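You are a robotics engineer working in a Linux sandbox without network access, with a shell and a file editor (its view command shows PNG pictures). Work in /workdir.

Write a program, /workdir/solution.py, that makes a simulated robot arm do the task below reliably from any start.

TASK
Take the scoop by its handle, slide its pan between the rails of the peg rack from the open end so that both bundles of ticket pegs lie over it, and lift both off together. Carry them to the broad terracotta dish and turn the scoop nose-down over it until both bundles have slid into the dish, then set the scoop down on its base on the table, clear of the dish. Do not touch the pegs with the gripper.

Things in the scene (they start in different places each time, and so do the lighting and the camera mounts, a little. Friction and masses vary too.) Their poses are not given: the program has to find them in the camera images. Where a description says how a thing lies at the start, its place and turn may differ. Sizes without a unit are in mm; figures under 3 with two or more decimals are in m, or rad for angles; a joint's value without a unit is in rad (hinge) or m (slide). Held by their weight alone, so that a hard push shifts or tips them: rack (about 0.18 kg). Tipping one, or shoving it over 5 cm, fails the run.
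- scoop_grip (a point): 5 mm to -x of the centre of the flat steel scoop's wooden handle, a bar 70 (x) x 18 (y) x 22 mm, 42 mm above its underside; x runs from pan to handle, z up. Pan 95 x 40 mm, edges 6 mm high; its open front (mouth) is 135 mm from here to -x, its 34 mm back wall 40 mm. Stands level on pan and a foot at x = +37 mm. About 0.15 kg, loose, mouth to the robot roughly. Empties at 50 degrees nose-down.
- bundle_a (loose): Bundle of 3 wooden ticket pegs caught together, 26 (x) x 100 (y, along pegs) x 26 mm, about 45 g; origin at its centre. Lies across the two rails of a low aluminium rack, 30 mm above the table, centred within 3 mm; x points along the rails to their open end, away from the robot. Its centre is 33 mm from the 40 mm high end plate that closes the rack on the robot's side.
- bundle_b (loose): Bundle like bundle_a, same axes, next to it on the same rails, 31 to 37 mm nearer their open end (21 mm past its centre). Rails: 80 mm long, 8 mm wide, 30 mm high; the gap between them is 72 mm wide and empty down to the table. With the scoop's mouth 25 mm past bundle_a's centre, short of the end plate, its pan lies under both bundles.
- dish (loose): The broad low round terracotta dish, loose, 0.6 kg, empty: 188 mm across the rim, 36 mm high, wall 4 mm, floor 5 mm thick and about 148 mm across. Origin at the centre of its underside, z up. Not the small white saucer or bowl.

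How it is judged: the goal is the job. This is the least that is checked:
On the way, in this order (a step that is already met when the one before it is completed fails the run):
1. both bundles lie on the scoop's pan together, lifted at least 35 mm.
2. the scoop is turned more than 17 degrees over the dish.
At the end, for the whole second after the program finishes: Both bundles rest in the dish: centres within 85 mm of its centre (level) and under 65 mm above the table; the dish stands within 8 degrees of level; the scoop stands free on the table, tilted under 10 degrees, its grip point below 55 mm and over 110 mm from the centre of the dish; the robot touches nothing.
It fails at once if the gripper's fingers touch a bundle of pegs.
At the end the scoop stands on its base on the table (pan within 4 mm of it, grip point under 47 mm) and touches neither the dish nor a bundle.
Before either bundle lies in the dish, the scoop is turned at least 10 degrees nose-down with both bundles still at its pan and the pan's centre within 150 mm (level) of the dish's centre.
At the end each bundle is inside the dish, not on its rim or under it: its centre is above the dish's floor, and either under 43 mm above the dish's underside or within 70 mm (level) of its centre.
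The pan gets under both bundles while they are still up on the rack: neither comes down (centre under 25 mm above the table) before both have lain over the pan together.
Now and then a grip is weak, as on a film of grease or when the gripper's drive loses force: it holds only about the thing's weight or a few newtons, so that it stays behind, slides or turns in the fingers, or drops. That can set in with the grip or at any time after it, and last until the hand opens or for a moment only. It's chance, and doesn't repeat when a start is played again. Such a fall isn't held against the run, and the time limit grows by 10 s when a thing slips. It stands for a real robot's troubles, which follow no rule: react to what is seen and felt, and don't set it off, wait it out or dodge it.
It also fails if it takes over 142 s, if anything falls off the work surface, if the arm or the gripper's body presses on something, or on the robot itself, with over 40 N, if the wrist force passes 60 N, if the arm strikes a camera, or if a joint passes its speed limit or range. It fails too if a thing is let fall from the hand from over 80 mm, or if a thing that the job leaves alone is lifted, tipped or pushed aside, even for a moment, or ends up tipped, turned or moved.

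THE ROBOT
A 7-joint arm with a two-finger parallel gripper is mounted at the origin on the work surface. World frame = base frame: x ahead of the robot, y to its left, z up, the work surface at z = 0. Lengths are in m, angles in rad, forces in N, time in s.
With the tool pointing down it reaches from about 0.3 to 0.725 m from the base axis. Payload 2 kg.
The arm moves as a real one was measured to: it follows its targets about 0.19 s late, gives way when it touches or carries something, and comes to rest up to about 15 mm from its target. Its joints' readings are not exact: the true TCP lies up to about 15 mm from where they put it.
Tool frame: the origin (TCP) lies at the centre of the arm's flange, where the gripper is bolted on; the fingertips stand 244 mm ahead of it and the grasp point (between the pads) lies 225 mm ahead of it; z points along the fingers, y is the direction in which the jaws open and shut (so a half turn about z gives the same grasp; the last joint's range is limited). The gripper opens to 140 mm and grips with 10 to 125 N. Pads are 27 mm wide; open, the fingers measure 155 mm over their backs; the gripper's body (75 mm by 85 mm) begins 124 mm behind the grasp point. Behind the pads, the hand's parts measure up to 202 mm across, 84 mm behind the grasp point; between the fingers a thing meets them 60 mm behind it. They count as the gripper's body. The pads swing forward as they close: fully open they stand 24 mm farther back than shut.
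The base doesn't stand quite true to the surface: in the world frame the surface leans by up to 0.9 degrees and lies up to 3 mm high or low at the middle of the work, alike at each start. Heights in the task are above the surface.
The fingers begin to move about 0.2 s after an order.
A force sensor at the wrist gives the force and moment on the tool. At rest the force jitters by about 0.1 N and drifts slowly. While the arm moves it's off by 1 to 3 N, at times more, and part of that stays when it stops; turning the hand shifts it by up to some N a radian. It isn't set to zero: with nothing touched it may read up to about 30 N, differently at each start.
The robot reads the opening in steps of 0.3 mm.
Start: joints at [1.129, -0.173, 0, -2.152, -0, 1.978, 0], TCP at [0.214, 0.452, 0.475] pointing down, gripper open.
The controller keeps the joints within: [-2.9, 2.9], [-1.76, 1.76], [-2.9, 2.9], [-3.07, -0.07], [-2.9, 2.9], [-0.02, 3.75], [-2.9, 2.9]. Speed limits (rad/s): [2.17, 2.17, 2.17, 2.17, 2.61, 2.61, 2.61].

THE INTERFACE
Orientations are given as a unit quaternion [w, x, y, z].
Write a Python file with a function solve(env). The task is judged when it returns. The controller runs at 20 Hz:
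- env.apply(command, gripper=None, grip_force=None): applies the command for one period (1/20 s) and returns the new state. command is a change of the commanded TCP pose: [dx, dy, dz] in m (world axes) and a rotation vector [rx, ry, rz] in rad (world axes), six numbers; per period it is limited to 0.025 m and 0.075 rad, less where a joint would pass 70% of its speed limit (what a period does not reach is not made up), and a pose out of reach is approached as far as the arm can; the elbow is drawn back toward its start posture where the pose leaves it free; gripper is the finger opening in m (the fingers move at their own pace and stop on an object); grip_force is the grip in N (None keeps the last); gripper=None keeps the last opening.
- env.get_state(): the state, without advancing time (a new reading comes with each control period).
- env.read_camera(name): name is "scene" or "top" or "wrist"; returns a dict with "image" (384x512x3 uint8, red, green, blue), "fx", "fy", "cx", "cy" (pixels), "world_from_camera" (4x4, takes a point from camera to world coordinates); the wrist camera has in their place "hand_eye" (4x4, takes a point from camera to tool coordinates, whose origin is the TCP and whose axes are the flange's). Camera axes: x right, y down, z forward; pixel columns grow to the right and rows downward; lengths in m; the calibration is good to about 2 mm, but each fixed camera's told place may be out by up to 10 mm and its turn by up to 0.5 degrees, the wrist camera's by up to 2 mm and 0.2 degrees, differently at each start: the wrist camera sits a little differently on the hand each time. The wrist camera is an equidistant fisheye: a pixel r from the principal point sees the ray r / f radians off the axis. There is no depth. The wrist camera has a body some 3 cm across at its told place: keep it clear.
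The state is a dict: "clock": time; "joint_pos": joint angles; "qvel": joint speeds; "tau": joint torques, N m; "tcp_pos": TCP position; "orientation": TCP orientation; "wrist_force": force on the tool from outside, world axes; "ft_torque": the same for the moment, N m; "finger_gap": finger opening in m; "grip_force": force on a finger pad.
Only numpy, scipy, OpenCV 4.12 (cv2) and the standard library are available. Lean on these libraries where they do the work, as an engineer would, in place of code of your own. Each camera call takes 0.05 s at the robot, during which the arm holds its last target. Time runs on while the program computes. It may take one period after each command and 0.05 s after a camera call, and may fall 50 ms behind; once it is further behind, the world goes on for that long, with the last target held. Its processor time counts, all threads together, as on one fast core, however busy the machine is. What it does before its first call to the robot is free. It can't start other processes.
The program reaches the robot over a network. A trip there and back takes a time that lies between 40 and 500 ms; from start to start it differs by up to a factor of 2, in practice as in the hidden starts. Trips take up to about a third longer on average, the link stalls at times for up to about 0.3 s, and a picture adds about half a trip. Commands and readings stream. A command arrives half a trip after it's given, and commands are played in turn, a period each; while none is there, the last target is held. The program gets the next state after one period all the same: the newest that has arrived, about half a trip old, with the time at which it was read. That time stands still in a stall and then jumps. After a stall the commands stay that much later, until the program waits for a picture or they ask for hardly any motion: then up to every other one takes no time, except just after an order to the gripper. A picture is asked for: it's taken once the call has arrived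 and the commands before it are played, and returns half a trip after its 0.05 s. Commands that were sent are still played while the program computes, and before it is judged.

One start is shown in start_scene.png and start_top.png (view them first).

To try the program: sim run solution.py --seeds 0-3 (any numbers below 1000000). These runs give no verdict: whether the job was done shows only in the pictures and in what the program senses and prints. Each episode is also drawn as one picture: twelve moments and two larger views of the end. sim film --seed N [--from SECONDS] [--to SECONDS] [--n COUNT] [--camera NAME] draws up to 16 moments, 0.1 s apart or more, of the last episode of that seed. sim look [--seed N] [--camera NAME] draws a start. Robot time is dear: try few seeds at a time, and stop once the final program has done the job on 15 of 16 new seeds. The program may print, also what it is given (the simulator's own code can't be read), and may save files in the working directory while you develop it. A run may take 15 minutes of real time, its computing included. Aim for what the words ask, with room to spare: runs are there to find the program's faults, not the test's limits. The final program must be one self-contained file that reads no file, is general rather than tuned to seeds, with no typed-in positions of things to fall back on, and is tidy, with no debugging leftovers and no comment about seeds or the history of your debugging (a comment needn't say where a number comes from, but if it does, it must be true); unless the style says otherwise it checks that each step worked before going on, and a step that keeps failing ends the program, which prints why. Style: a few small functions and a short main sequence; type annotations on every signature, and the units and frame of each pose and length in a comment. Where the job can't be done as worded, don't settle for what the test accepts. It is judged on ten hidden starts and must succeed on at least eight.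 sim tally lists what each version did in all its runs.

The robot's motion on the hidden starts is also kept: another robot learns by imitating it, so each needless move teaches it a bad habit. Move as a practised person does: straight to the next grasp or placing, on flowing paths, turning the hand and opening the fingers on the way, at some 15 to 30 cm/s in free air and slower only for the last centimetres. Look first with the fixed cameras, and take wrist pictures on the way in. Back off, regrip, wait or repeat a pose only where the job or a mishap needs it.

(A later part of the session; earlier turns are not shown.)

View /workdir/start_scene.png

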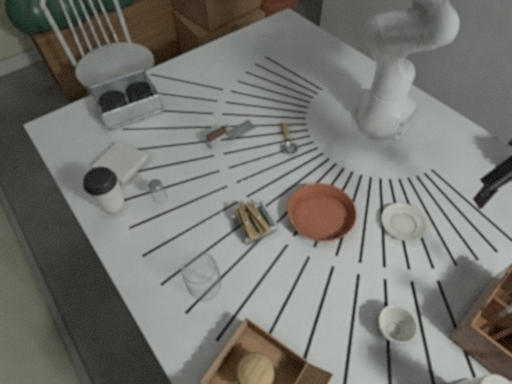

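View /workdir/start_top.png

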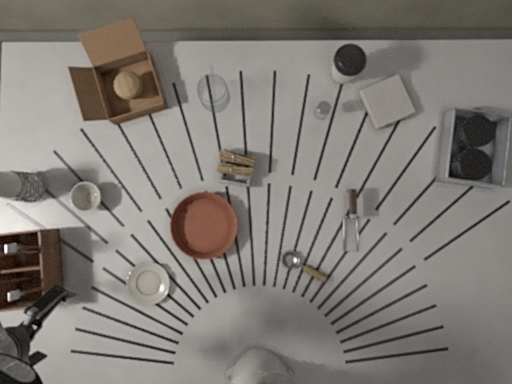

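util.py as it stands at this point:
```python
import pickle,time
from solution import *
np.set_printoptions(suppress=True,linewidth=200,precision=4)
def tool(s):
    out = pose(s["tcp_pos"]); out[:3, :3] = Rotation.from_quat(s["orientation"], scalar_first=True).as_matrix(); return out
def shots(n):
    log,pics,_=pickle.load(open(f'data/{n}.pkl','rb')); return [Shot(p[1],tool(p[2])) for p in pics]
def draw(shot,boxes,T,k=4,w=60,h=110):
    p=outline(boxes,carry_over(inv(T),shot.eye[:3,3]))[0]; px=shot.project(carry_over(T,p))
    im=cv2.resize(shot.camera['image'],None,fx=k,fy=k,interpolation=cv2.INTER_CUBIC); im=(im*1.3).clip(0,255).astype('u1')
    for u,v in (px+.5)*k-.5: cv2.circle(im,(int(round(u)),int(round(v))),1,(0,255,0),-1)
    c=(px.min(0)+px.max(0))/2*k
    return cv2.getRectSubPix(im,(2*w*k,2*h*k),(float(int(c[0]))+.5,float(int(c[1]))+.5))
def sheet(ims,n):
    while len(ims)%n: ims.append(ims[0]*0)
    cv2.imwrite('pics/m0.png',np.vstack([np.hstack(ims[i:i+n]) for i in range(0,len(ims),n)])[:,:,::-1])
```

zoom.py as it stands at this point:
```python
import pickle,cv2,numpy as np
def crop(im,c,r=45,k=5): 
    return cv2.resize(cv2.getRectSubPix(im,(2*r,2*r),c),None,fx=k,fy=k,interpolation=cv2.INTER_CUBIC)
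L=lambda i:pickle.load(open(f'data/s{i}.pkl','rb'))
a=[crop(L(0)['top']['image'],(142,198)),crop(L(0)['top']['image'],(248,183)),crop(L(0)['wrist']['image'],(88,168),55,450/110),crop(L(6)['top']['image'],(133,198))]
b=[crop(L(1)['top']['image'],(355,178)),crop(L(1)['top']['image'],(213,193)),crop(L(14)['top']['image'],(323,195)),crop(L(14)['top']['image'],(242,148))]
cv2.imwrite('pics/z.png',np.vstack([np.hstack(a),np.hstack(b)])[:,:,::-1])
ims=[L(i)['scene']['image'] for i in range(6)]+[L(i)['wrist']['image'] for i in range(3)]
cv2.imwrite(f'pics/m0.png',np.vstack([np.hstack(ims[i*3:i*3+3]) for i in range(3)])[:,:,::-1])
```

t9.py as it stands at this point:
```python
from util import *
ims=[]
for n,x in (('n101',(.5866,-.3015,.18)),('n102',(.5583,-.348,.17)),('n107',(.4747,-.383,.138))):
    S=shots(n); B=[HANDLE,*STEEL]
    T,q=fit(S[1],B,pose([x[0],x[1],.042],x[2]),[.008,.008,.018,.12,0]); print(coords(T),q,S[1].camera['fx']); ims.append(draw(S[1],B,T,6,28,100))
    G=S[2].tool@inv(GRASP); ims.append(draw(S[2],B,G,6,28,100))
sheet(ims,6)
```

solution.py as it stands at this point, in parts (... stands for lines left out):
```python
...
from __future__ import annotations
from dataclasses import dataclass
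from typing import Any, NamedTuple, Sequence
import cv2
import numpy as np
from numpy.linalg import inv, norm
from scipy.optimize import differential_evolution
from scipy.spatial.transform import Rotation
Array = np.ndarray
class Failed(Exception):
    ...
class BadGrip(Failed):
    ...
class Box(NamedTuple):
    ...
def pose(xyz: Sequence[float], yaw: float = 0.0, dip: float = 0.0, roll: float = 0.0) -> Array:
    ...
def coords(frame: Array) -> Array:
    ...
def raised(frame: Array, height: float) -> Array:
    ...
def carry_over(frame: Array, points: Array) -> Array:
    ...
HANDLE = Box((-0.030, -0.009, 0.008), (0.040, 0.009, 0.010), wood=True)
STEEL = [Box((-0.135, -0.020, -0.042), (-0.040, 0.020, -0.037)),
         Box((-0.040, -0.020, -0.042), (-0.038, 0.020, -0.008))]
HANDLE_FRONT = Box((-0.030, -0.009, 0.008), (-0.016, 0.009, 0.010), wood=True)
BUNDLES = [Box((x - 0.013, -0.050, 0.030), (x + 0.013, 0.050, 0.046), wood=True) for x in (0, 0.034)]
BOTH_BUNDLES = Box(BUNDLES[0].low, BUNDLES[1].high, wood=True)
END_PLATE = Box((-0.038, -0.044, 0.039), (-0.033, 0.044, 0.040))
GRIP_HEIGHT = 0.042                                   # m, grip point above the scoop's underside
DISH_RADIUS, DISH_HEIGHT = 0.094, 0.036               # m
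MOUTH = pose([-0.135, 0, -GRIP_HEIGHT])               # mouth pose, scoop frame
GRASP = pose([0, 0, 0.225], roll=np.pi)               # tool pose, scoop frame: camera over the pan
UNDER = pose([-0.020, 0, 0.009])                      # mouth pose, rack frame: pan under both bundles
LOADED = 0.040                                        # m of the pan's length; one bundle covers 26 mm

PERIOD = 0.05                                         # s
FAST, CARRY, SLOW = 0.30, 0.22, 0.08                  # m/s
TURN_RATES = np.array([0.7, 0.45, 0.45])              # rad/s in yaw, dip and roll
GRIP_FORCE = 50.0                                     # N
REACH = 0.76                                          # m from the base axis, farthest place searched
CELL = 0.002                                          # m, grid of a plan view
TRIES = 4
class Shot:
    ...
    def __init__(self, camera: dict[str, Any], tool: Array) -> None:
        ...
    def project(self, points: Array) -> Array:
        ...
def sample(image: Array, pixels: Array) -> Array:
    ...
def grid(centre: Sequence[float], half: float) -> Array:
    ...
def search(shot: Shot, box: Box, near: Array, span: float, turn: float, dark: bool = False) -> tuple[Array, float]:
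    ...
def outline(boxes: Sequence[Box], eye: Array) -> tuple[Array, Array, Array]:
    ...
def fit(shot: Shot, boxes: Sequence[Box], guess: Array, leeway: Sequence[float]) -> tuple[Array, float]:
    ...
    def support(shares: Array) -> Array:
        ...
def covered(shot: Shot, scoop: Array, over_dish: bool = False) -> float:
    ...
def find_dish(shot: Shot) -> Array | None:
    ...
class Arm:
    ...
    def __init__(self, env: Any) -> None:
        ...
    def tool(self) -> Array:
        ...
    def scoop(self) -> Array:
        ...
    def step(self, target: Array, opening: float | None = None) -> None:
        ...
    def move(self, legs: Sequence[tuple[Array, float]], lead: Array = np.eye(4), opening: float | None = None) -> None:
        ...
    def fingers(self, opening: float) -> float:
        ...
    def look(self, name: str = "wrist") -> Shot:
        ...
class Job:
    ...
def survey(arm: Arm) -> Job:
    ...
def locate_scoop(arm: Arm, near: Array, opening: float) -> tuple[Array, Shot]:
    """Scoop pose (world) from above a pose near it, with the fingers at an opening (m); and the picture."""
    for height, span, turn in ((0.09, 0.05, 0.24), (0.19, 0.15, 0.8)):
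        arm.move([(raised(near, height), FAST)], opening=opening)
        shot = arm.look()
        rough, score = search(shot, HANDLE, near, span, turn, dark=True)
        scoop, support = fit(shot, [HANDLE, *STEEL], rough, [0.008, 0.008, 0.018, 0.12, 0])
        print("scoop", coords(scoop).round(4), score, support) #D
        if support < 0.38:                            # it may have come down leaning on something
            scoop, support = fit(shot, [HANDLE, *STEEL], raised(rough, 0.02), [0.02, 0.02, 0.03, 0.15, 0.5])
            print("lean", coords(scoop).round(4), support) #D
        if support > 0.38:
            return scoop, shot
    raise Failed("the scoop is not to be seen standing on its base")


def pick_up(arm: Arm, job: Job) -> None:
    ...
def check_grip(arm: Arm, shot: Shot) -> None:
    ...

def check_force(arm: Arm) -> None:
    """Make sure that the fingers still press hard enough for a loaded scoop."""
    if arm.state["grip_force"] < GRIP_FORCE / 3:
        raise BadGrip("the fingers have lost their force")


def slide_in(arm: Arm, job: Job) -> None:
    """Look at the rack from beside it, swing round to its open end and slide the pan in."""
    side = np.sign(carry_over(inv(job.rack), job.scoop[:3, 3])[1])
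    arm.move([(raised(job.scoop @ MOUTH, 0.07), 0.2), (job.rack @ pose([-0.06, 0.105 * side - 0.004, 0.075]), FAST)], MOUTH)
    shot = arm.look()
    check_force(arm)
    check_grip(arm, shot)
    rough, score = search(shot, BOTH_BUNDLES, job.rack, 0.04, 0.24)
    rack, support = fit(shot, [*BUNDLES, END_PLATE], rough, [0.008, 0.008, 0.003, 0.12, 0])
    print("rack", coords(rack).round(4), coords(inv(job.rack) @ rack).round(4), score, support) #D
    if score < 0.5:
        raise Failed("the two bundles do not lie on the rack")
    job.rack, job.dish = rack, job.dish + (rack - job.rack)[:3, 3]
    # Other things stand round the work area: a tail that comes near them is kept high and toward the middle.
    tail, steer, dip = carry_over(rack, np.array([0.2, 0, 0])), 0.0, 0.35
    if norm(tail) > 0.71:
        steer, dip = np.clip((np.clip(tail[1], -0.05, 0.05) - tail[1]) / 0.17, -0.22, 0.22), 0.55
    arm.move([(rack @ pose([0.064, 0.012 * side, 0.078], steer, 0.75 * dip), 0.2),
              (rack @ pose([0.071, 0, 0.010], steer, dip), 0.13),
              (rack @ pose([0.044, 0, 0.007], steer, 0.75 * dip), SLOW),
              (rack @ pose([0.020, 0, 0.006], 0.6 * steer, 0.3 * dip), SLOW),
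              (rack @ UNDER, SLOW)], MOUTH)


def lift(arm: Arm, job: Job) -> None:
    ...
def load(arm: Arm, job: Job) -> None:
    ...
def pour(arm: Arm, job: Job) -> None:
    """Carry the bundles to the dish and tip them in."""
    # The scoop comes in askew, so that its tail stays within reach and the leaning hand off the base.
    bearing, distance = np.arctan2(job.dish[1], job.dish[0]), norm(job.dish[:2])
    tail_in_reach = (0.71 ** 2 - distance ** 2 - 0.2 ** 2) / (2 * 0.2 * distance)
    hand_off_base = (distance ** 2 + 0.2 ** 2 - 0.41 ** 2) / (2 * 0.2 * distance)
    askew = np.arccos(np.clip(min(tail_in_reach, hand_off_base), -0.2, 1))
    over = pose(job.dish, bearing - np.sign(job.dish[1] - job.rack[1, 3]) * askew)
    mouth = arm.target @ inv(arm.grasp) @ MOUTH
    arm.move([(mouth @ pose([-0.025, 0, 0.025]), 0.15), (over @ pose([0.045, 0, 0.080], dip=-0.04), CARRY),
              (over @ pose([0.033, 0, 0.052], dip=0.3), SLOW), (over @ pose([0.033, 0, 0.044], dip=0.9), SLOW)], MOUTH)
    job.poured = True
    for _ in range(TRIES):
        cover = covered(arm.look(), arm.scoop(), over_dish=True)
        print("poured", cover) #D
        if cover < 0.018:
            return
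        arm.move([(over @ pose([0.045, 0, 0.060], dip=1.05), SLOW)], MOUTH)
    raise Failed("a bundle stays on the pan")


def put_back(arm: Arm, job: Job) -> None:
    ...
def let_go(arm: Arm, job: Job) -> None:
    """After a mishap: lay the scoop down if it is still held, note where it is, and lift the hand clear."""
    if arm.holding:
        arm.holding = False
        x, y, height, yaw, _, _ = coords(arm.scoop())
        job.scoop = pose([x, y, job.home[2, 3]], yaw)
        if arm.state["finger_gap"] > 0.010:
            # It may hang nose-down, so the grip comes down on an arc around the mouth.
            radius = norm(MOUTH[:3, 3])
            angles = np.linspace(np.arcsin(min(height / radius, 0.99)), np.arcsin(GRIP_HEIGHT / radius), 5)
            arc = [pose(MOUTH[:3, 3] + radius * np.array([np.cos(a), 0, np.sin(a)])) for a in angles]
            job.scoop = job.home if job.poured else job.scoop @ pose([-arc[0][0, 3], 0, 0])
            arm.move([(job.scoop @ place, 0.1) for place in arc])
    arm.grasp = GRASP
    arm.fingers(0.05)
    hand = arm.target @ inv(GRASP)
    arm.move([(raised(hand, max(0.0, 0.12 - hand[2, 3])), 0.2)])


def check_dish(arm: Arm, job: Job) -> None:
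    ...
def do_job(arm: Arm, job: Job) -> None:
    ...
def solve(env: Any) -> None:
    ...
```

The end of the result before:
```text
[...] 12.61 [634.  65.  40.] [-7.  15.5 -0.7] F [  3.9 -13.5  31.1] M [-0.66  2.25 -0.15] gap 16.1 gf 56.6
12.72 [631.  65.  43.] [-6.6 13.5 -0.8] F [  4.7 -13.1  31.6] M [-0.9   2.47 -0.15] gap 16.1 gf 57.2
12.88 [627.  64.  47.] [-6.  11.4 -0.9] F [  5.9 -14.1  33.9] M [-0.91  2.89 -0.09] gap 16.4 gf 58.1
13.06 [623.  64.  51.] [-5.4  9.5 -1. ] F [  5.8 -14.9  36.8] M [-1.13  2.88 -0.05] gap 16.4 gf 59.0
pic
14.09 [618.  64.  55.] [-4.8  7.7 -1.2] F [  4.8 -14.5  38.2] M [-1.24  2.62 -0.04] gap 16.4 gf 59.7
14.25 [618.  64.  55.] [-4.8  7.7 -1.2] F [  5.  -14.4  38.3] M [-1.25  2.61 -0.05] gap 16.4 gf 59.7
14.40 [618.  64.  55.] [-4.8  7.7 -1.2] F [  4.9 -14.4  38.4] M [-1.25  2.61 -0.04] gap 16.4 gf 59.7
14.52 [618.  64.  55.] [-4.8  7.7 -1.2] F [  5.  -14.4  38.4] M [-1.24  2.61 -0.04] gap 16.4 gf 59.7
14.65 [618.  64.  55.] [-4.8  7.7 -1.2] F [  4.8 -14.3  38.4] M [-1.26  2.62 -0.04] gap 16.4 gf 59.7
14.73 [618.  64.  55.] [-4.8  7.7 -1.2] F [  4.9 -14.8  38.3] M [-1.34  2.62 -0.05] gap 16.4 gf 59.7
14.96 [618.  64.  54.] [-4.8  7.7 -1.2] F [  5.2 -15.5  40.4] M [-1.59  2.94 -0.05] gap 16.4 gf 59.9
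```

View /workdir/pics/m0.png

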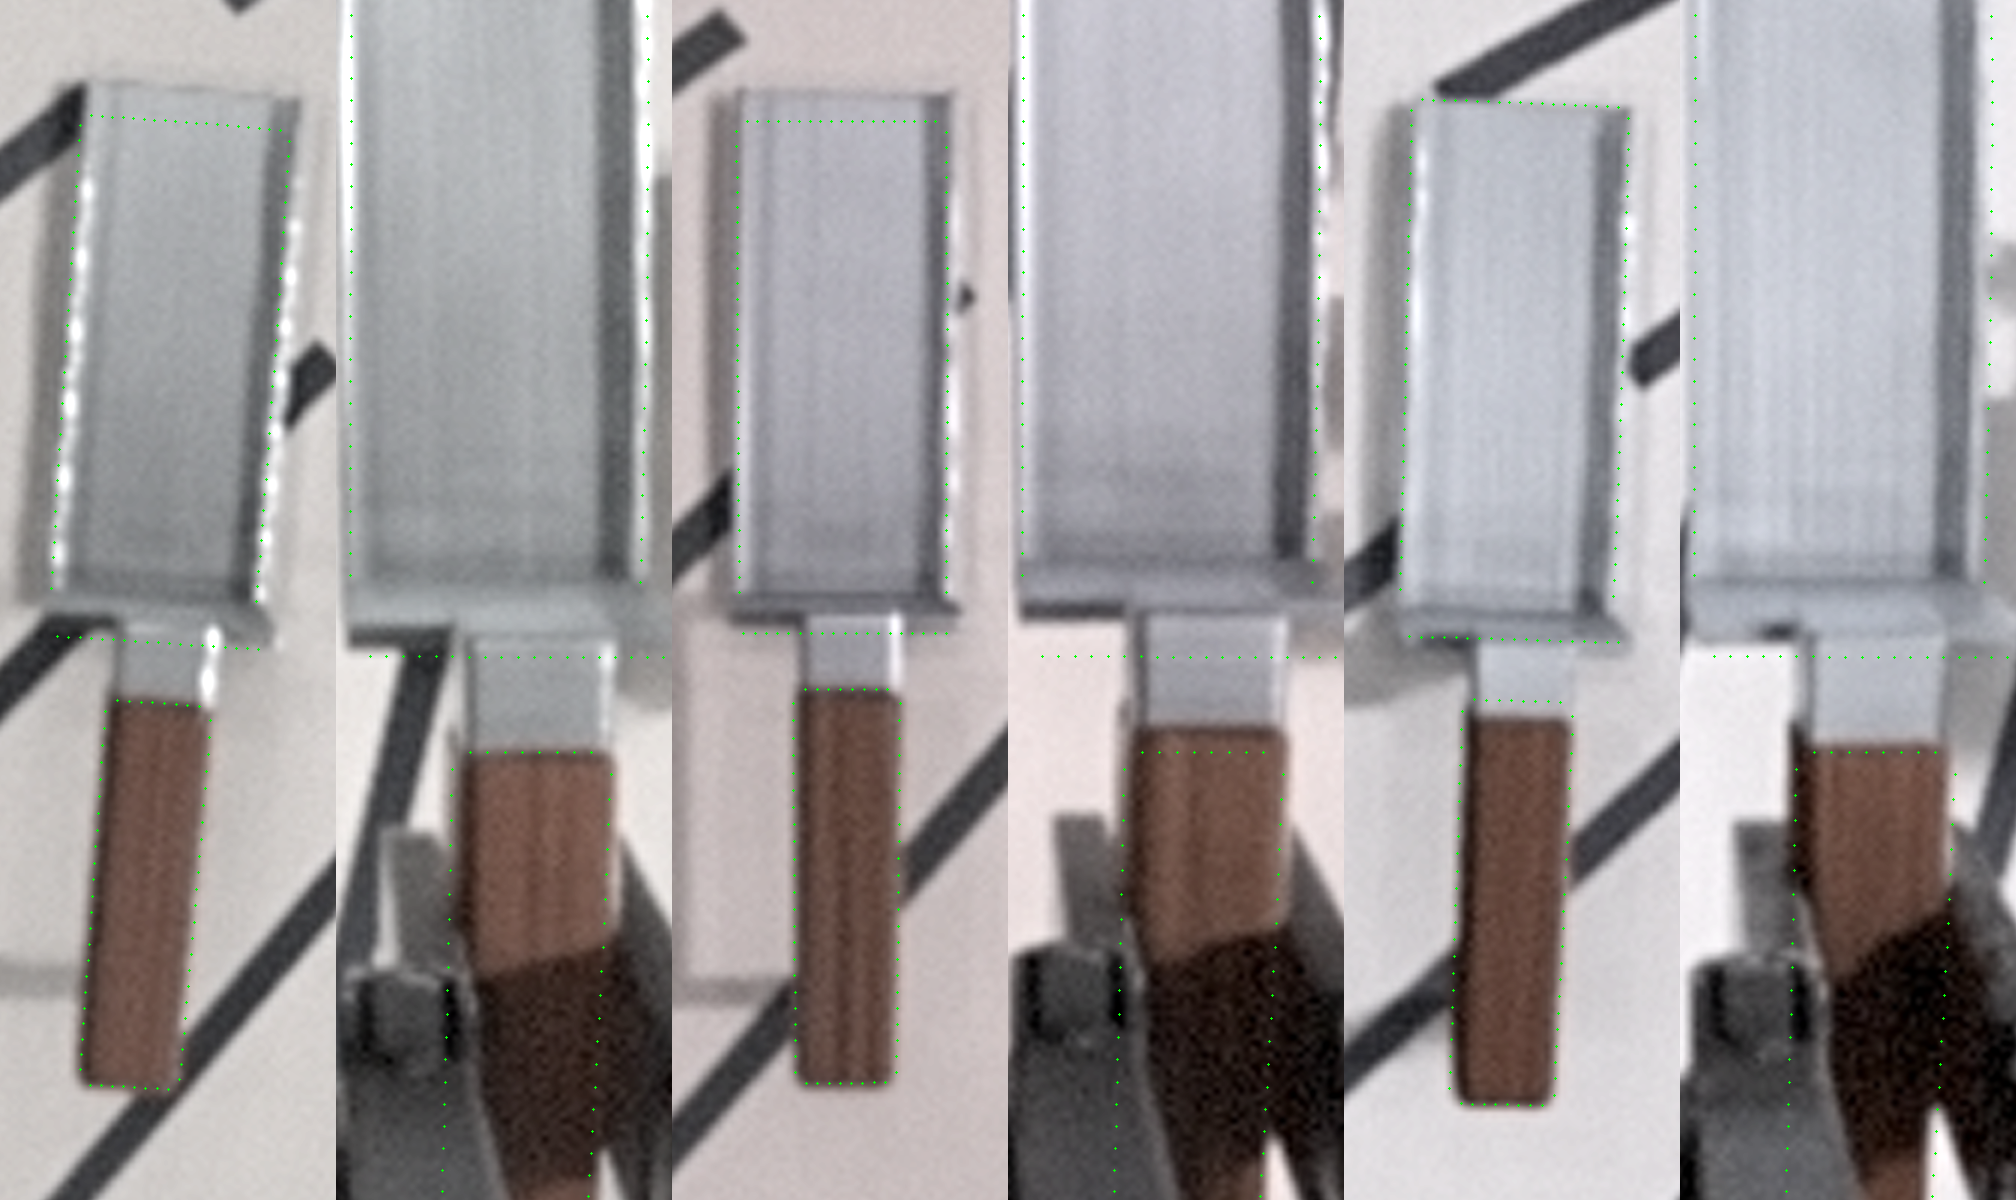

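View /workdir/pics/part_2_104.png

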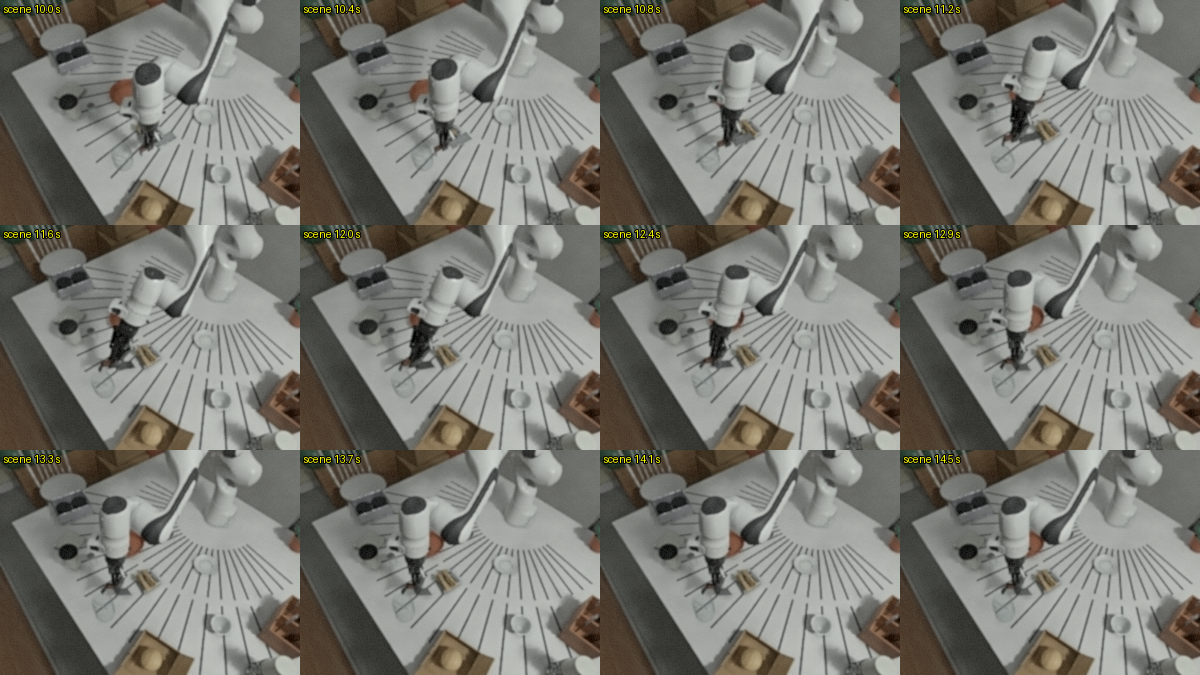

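```bash
cd /workdir; cat > t9.py <<'E'
from util import *
from zoom import crop
S=shots('n104'); e=lambda x:((x.astype('f4')-60)*2.2).clip(0,255).astype('u1')
big=lambda s:e(cv2.resize(s.camera['image'],None,fx=2,fy=2,interpolation=cv2.INTER_CUBIC))
a=shots('c13')
t=cv2.resize(S[0].camera['image'][20:212,130:386],None,fx=4,fy=4,interpolation=cv2.INTER_CUBIC)
sheet([e(t),big(S[1]),big(S[2]),big(S[3])],2)
E
python3 t9.py
```

View /workdir/pics/m0.png

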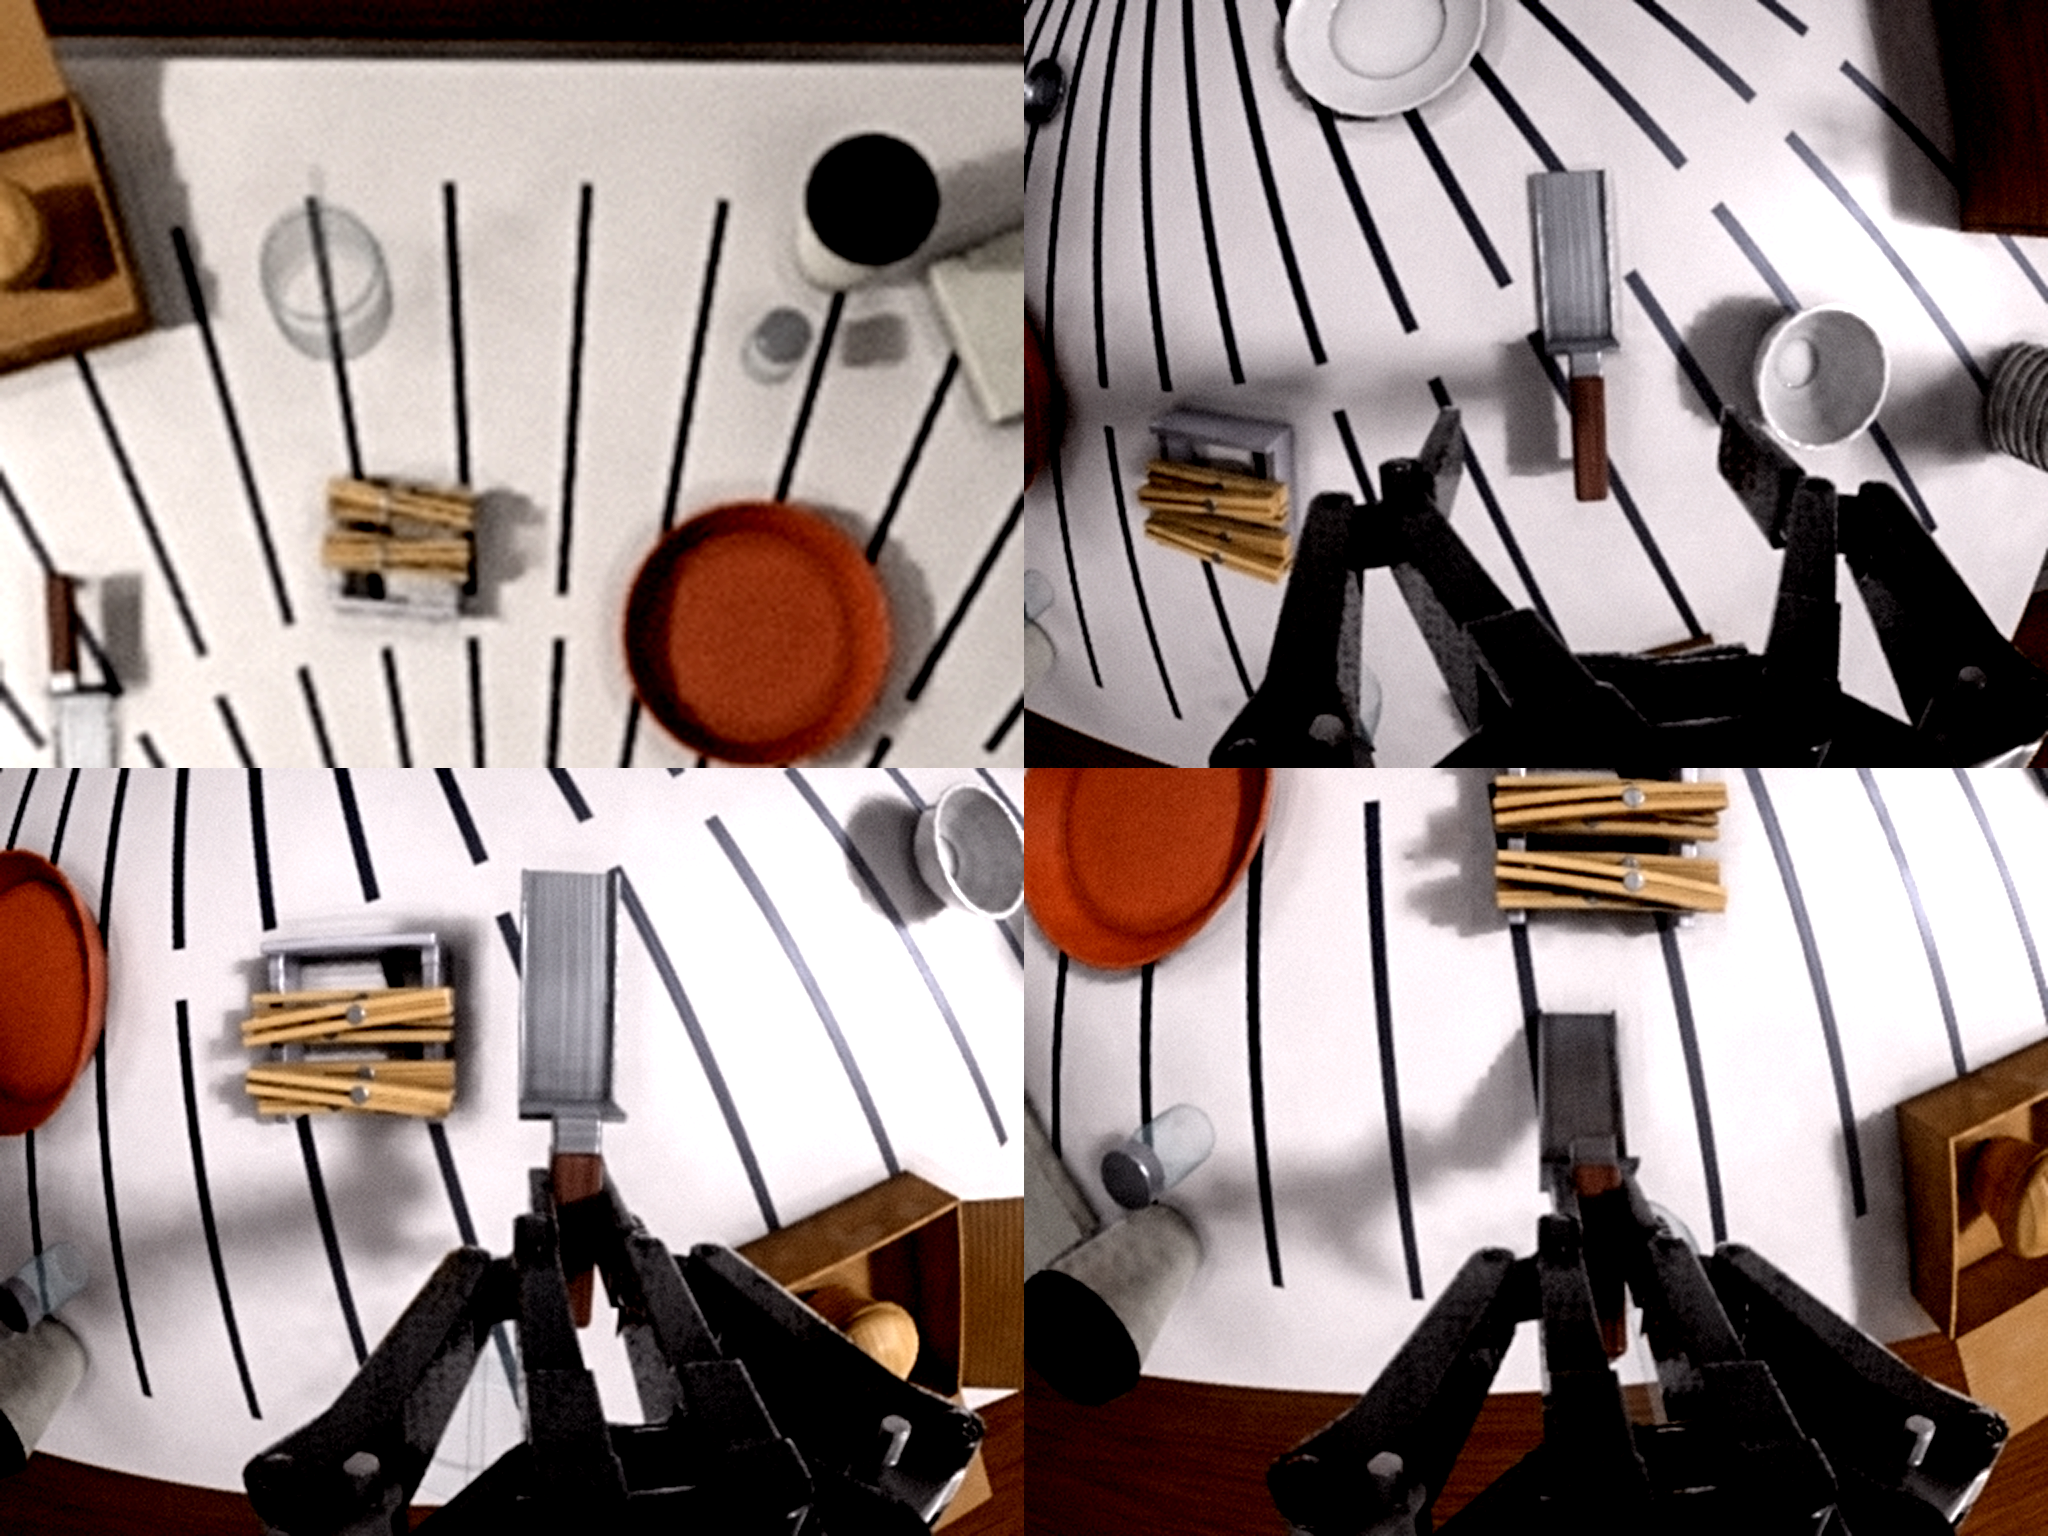

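```bash
cd /workdir; cat > g1.py <<'E'
from util import *
cams=[pickle.load(open(f'data/s{i}.pkl','rb'))['top'] for i in range(24)]+[shots(f'n{i}')[0].camera for i in range(100,108)]
r=.001
def view(sh,off=(0,0),x=(.92,.66),y=(.26,-.26),r=.001):
    X,Y=np.meshgrid(np.arange(x[0],x[1],-r)+off[0],np.arange(y[0],y[1],-r)+off[1],indexing='ij'); return sample(sh.light,sh.project(np.dstack([X,Y,0*X])))
S=[Shot(c,None) for c in cams]
def lines(sh):
    v=view(sh,x=(.86,.1),y=(.5,-.5),r=.002); return np.clip(cv2.morphologyEx(v,cv2.MORPH_BLACKHAT,np.ones((9,9))),0,.6)
L=[lines(s) for s in S]; offs=[]
for l in L:
    m=cv2.matchTemplate(l,L[0][25:-25,25:-25],cv2.TM_CCORR); _,_,_,(c,rr)=cv2.minMaxLoc(m); offs.append([-(rr-25)*.002,-(c-25)*.002])
offs=np.array(offs); offs-=offs.mean(0); print(offs.std(0))
ims=[]
for s,o in zip(S,offs):
    v=view(s,o); v=((v-np.median(v))*500+190).clip(0,255).astype('u1'); im=cv2.cvtColor(v,cv2.COLOR_GRAY2RGB)
    for x in (.7,.75,.8): cv2.line(im,(0,round((.92-x)/r)),(520,round((.92-x)/r)),(255,0,0))
    for y in (.1,.05,0,-.15): cv2.line(im,(round((.26-y)/r),0),(round((.26-y)/r),260),(0,160,0))
    ims.append(im[20:245,:500])
sheet(ims,4)
E
python3 g1.py
```

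View /workdir/pics/m0.png

```text
[0.0058 0.0077]
```

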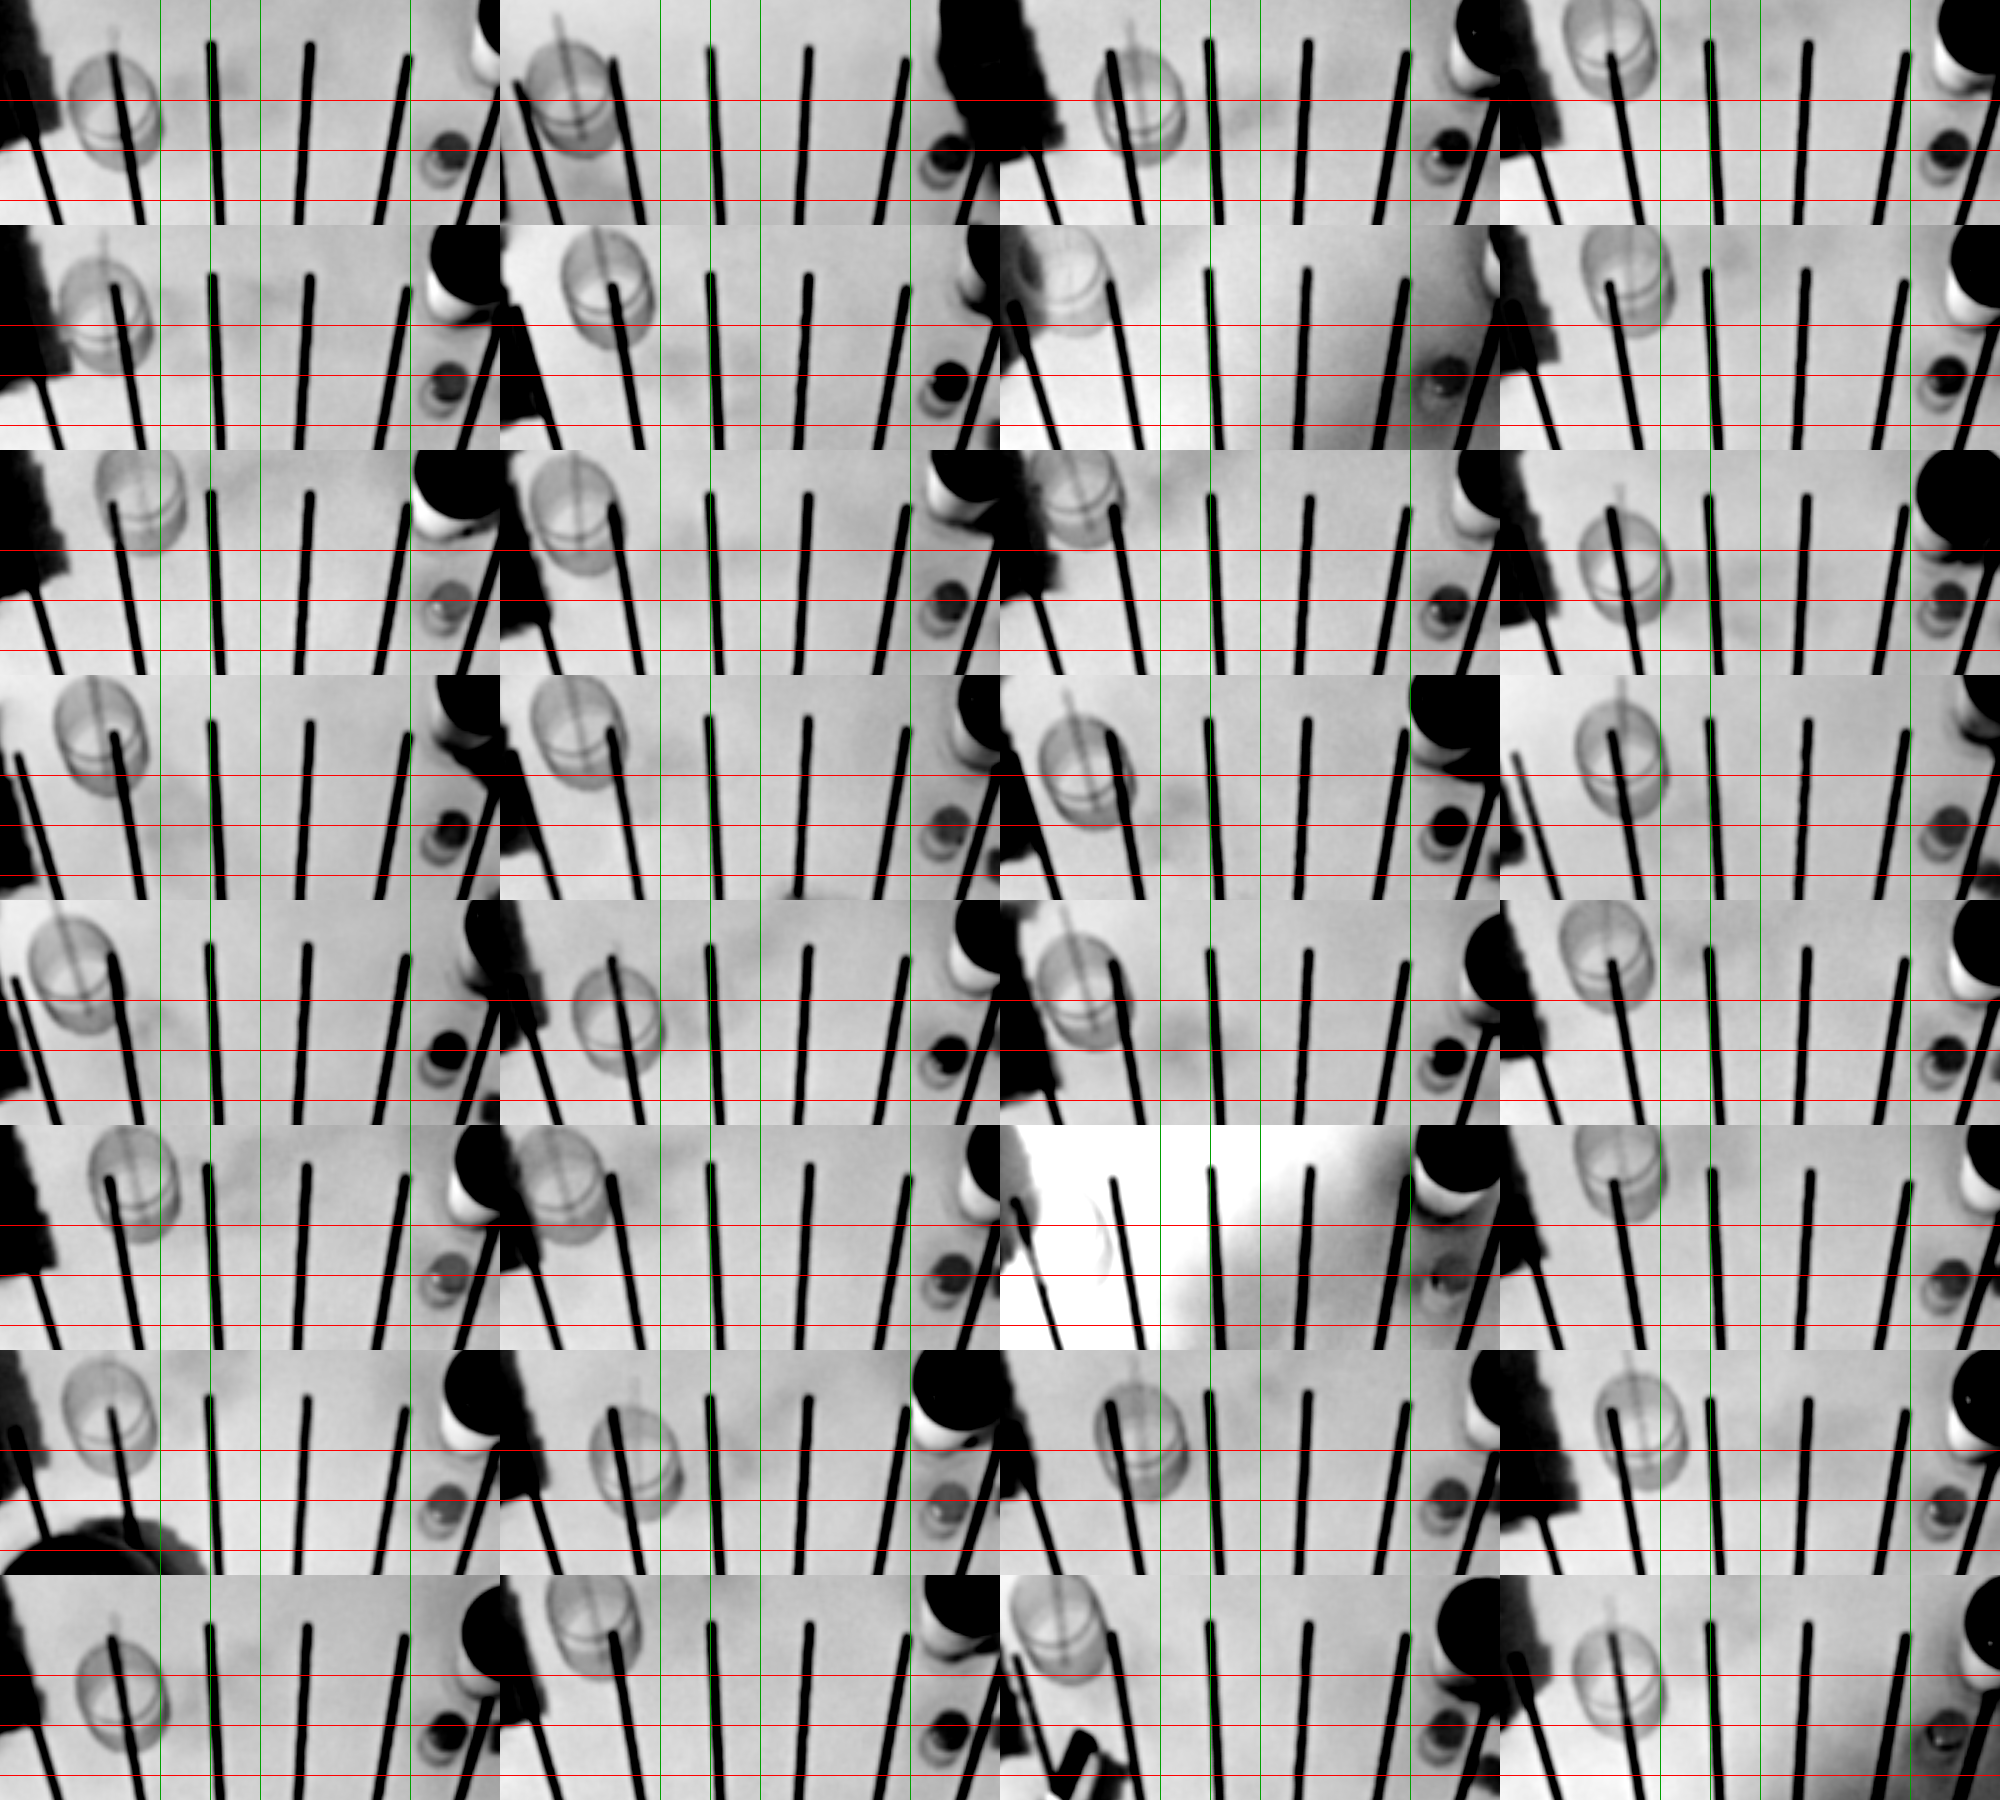

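```bash
cd /workdir; python3 - <<'E'
s=open('solution.py').read()
a=s.index("def slide_in("); b=s.index("    shot = arm.look()\n    check_force(arm)\n    check_grip")
s=s[:a]+'''def travel_height(*mouths: Array) -> float:
    """Height (m) of the pan on a level way between mouth poses (world): more if the tail leaves the work area."""
    outside = any(norm(carry_over(mouth, TAIL)[:2]) > WORK_AREA for mouth in mouths)
    return 0.130 if outside else 0.078


def slide_in(arm: Arm, job: Job) -> None:
    """Look at the rack from beside it, swing round to its open end and slide the pan in."""
    side = np.sign(carry_over(inv(job.rack), job.scoop[:3, 3])[1])
    start, beside = job.scoop @ MOUTH, job.rack @ pose([-0.06, 0.108 * side - 0.004, 0])
    height = travel_height(start, beside, job.rack @ UNDER)
    arm.move([(raised(start, height - 0.005), 0.2), (raised(beside, height), FAST)], MOUTH)
'''+s[b:]
a=s.index("    # Other things stand"); b=s.index("              (rack @ pose([0.071")
s=s[:a]+'''    # Nose-down keeps the tail high. Where it must leave the work area, it is also steered to the middle.
    tail, steer, dip = carry_over(rack @ pose([0.04, 0, 0]), TAIL), 0.0, 0.35
    if norm(tail) > WORK_AREA + 0.02:
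        steer, dip = np.clip((np.clip(tail[1], -0.08, 0.02) - tail[1]) / TAIL[0], -0.25, 0.25), 0.55
    arm.move([(rack @ pose([-0.005, 0.035 * side, height], 0.5 * steer, 0.4 * dip), 0.2),
              (rack @ pose([0.064, 0.003 * side, 0.076], steer, 0.8 * dip), 0.2),
'''+s[b:]
s=s.replace('''GRASP = pose(''','''TAIL = np.array([0.175, 0, 0])                        # m, mouth frame: under the handle's end
GRASP = pose(''',1)
s=s.replace('''CELL = ''','''WORK_AREA = 0.69                                      # m from the base axis; taller things stand beyond it
CELL = ''',1)
s=s.replace("(0.71 ** 2 - distance","(WORK_AREA ** 2 - distance")
a=s.index("    arm.move([(mouth @ pose([-0.025"); b=s.index("    job.poured = True")
s=s[:a]+'''    arrival = over @ pose([0.035, 0, 0], dip=-0.03)
    height = travel_height(mouth, arrival)
    arm.move([(raised(mouth @ pose([-0.025, 0, 0]), height + 0.005 - mouth[2, 3]), 0.15), (raised(arrival, height), CARRY),
              (over @ pose([0.033, 0, 0.052], dip=0.3), 0.12), (over @ pose([0.033, 0, 0.044], dip=0.9), SLOW)], MOUTH)
'''+s[b:]
s=s.replace("job.scoop = job.home if job.poured else","job.scoop = job.home if job.poured or height > radius else")
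open('solution.py','w').write(s)
E
cat > mc.py <<'E'
import solution as S,io,contextlib
from util import *
np.set_printoptions(precision=3)
class Env:
    def __init__(s): s.T=pose([.214,.452,.475],1.129,0,np.pi)
    def get_state(s): return dict(tcp_pos=s.T[:3,3],orientation=Rotation.from_matrix(s.T[:3,:3]).as_quat(scalar_first=True),finger_gap=.016,grip_force=50)
def step(s,T,o=None):
    s.target=T
    if s.holding: s.L.append(T@inv(GRASP))
S.Arm.step=step; S.Arm.tool=lambda s:getattr(s,'target',s.env.T)
S.Arm.look=lambda s,n='':s.P.append(len(s.L)); S.Arm.fingers=lambda s,o:.016
S.search=lambda sh,b,near,*a,**k:(near,1); S.fit=lambda sh,b,g,l:(g,1)
rng=np.random.default_rng(0); U=rng.uniform; res=[]
pts=np.array([[x,y,z] for x in (.033,.04) for y in (-.009,.009) for z in np.linspace(-.042,.011,5)]+[[x,y,-.042] for x in (-.135,-.09,-.04) for y in (-.02,.02)]+[[x,y,-.019] for x in (-.014,.014) for y in (-.018,.018)])
while len(res)<400:
    sd=rng.choice([-1,1]); r=pose([U(.42,.62),U(-.12,.14),0],U(-.42,.42)); sc=pose([U(.45,.70),sd*U(.13,.39),.042],U(-.42,.42)); d=np.array([U(.38,.62),-sd*U(.14,.41),0]); g=np.array([U(.77,.85),U(.11,.19)])
    if norm(sc[:2,3])>.73 or norm(d-r[:3,3])<.18 or norm(d)>.70 or norm(d)<.42 or sd*(sc[1,3]-r[1,3])<.13 or sd*(r[1,3]-d[1])<.1 or norm(carry_over(sc,np.array([.04,0,0]))[:2]-g)<.08 or norm(carry_over(sc,np.array([.04,0,0]))[:2]-[.735,-.18])<.06: continue
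    j=Job(sc,r,d); arm=Arm(Env()); arm.L=[];arm.P=[]
    S.covered=lambda *a,**k:0 if j.poured else .06 if arm.holding else 0
    with contextlib.redirect_stdout(io.StringIO()): do_job(arm,j)
    L=np.array(arm.L); q=pts@L[:,:3,:3].transpose(0,2,1)+L[:,None,:3,3]-[0,0,.004]; o=[]
    for nm,c,rad,h in (('glass',g,.043,.098),('stir',g+[.045,0],.012,.15),('shaker',[.735,-.18],.02,.075),('cup',[U(.83,.88),U(-.24,-.19)],.043,.135),('box',[.80,.34],.075,.10)):
        dr=norm(q[...,:2]-c,axis=2)-rad; dz=q[...,2]-h; dd=np.where((dr>0)&(dz>0),np.hypot(dr,dz),np.maximum(dr,dz)).min(1); o.append((dd.min(),nm,int(np.searchsorted(arm.P,dd.argmin(),'right'))))
    res.append((min(o),coords(r)[[0,1,3]],coords(sc)[[0,1,3]],d[:2],g))
res.sort(key=lambda x:x[0][0])
for x in res[:24]: print('%.3f'%x[0][0],*x[0][1:],*x[1:])
E
python3 mc.py
cat > t10.py <<'E'
from util import *
import solution as So,re
D={'b0':(.5419,.3235,-.03),'b1':(.588,-.2825,-.14),'b2':(.5998,.3007,.03),'b3':(.6168,-.30,.306),'c13':(.609,.127,-.166),'c14':(.526,-.185,.13),'c18':(.585,-.245,-.16),'c20':(.5435,.318,.26),'n100':(.615,-.34,.07),'n101':(.587,-.3015,.18),'n102':(.558,-.348,.17),'n103':(.465,.3066,0),'n104':(.54,.308,.09),'n105':(.627,.306,0),'n106':(.7045,.179,-.4),'n107':(.4747,-.383,.138)}
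SS={n:shots(n)[1] for n in D}; np.set_printoptions(precision=1)
for x0,x1,hw,pw in ((-.030,.040,.009,.02),(-.0285,.039,.009,.02),(-.028,.039,.0088,.0197),(-.028,.0385,.009,.02),(-.0275,.040,.009,.02),(-.027,.039,.009,.02)):
    B=[Box((x0,-hw,.008),(x1,hw,.010),True),Box((-.135,-pw,-.042),(-.04,pw,-.037)),Box((-.04,-pw,-.042),(-.038,pw,-.008))]; R=[]
    for n,(x,y,a) in D.items():
        T,q=fit(SS[n],B,pose([x+.002,y-.002,.042],a+.03),[.008,.008,.018,.12,0]); R.append([T[2,3]*1e3,q*100])
    print(x0,x1,hw,pw,*np.array(R).T.round(),sep='\n  ')
E
python3 t10.py
```

```text
-0.025 glass 2 [0.587 0.059 0.405] [0.639 0.284 0.033] [ 0.382 -0.352] [0.801 0.119]
-0.019 glass 2 [ 0.607  0.121 -0.16 ] [0.627 0.337 0.189] [ 0.618 -0.176] [0.789 0.112]
-0.017 glass 2 [0.595 0.044 0.386] [ 0.552 -0.184  0.142] [0.558 0.316] [0.79  0.124]
-0.011 shaker 2 [ 0.608 -0.111 -0.356] [ 0.639 -0.243 -0.296] [0.576 0.172] [0.807 0.128]
-0.007 glass 2 [0.558 0.13  0.133] [ 0.509  0.27  -0.318] [ 0.552 -0.322] [0.806 0.111]
-0.005 glass 2 [0.608 0.081 0.407] [ 0.633 -0.279  0.084] [0.485 0.325] [0.831 0.173]
-0.004 glass 2 [0.597 0.094 0.224] [0.541 0.335 0.096] [ 0.609 -0.179] [0.834 0.145]
-0.003 glass 2 [0.594 0.12  0.333] [ 0.504  0.263 -0.052] [ 0.524 -0.241] [0.848 0.145]
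-0.002 glass 2 [0.552 0.117 0.263] [ 0.471 -0.355  0.245] [0.493 0.29 ] [0.805 0.114]
-0.001 glass 2 [0.59  0.093 0.09 ] [ 0.545  0.335 -0.293] [ 0.476 -0.254] [0.783 0.142]
-0.000 glass 2 [0.611 0.1   0.198] [ 0.457  0.255 -0.226] [ 0.471 -0.29 ] [0.828 0.157]
0.001 glass 2 [0.546 0.132 0.257] [ 0.452 -0.269  0.009] [0.401 0.363] [0.804 0.166]
0.001 glass 2 [0.591 0.072 0.379] [ 0.66  -0.3    0.028] [0.406 0.257] [0.847 0.114]
0.003 glass 2 [0.61  0.03  0.299] [ 0.463  0.173 -0.215] [ 0.403 -0.408] [0.803 0.118]
0.007 shaker 2 [ 0.541 -0.116 -0.281] [ 0.585 -0.289 -0.351] [0.533 0.367] [0.793 0.152]
0.012 shaker 3 [ 0.603 -0.087 -0.358] [ 0.468 -0.356  0.113] [0.499 0.184] [0.824 0.135]
0.012 shaker 2 [ 0.554 -0.107 -0.269] [ 0.606 -0.24  -0.166] [0.531 0.379] [0.808 0.128]
0.016 shaker 2 [ 0.552 -0.102 -0.279] [ 0.464  0.186 -0.373] [ 0.572 -0.396] [0.788 0.119]
0.017 glass 2 [0.581 0.059 0.291] [0.558 0.308 0.209] [ 0.487 -0.318] [0.82  0.149]
0.019 glass 2 [0.538 0.041 0.302] [ 0.48   0.235 -0.231] [ 0.466 -0.211] [0.78  0.134]
0.020 shaker 2 [ 0.509 -0.102 -0.36 ] [ 0.593 -0.378  0.308] [0.536 0.404] [0.805 0.187]
0.021 shaker 2 [ 0.519 -0.118 -0.243] [ 0.686  0.19  -0.394] [ 0.54  -0.362] [0.804 0.166]
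0.022 glass 2 [ 0.584  0.082 -0.091] [0.559 0.215 0.279] [ 0.418 -0.279] [0.797 0.113]
0.023 shaker 2 [ 0.472 -0.095 -0.268] [ 0.514 -0.348 -0.234] [0.579 0.341] [0.848 0.17 ]
-0.03
  0.04
  0.009
  0.02
  [37. 39. 36. 39. 36. 40. 39. 39. 38. 26. 34. 37. 38. 37. 38. 39.]
  [75. 52. 74. 62. 60. 50. 62. 60. 50. 66. 60. 58. 58. 65. 53. 70.]
-0.0285
  0.039
  0.009
  0.02
  [38. 39. 36. 40. 39. 41. 40. 39. 39. 35. 38. 38. 39. 38. 39. 40.]
  [76. 54. 74. 65. 62. 52. 66. 62. 52. 65. 63. 59. 60. 67. 56. 73.]
-0.028
  0.039
  0.0088
  0.0197
  [38. 38. 36. 40. 38. 42. 40. 40. 38. 35. 37. 38. 39. 38. 38. 40.]
  [77. 55. 76. 68. 65. 53. 68. 65. 53. 67. 67. 60. 61. 68. 59. 76.]
-0.028
  0.0385
  0.009
  0.02
  [38. 42. 37. 41. 39. 41. 41. 39. 39. 35. 38. 38. 39. 39. 38. 41.]
  [75. 55. 73. 66. 62. 52. 66. 63. 52. 64. 64. 59. 60. 66. 57. 74.]
-0.0275
  0.04
  0.009
  0.02
  [37. 41. 35. 40. 36. 40. 38. 38. 36. 33. 36. 36. 37. 37. 37. 39.]
  [76. 54. 74. 66. 63. 53. 66. 63. 51. 65. 65. 59. 60. 68. 57. 75.]
-0.027
  0.039
  0.009
  0.02
  [33. 41. 36. 41. 38. 40. 40. 38. 38. 39. 37. 38. 38. 38. 37. 40.]
  [75. 55. 72. 66. 62. 53. 66. 63. 51. 65. 65. 59. 60. 67. 57. 75.]
```

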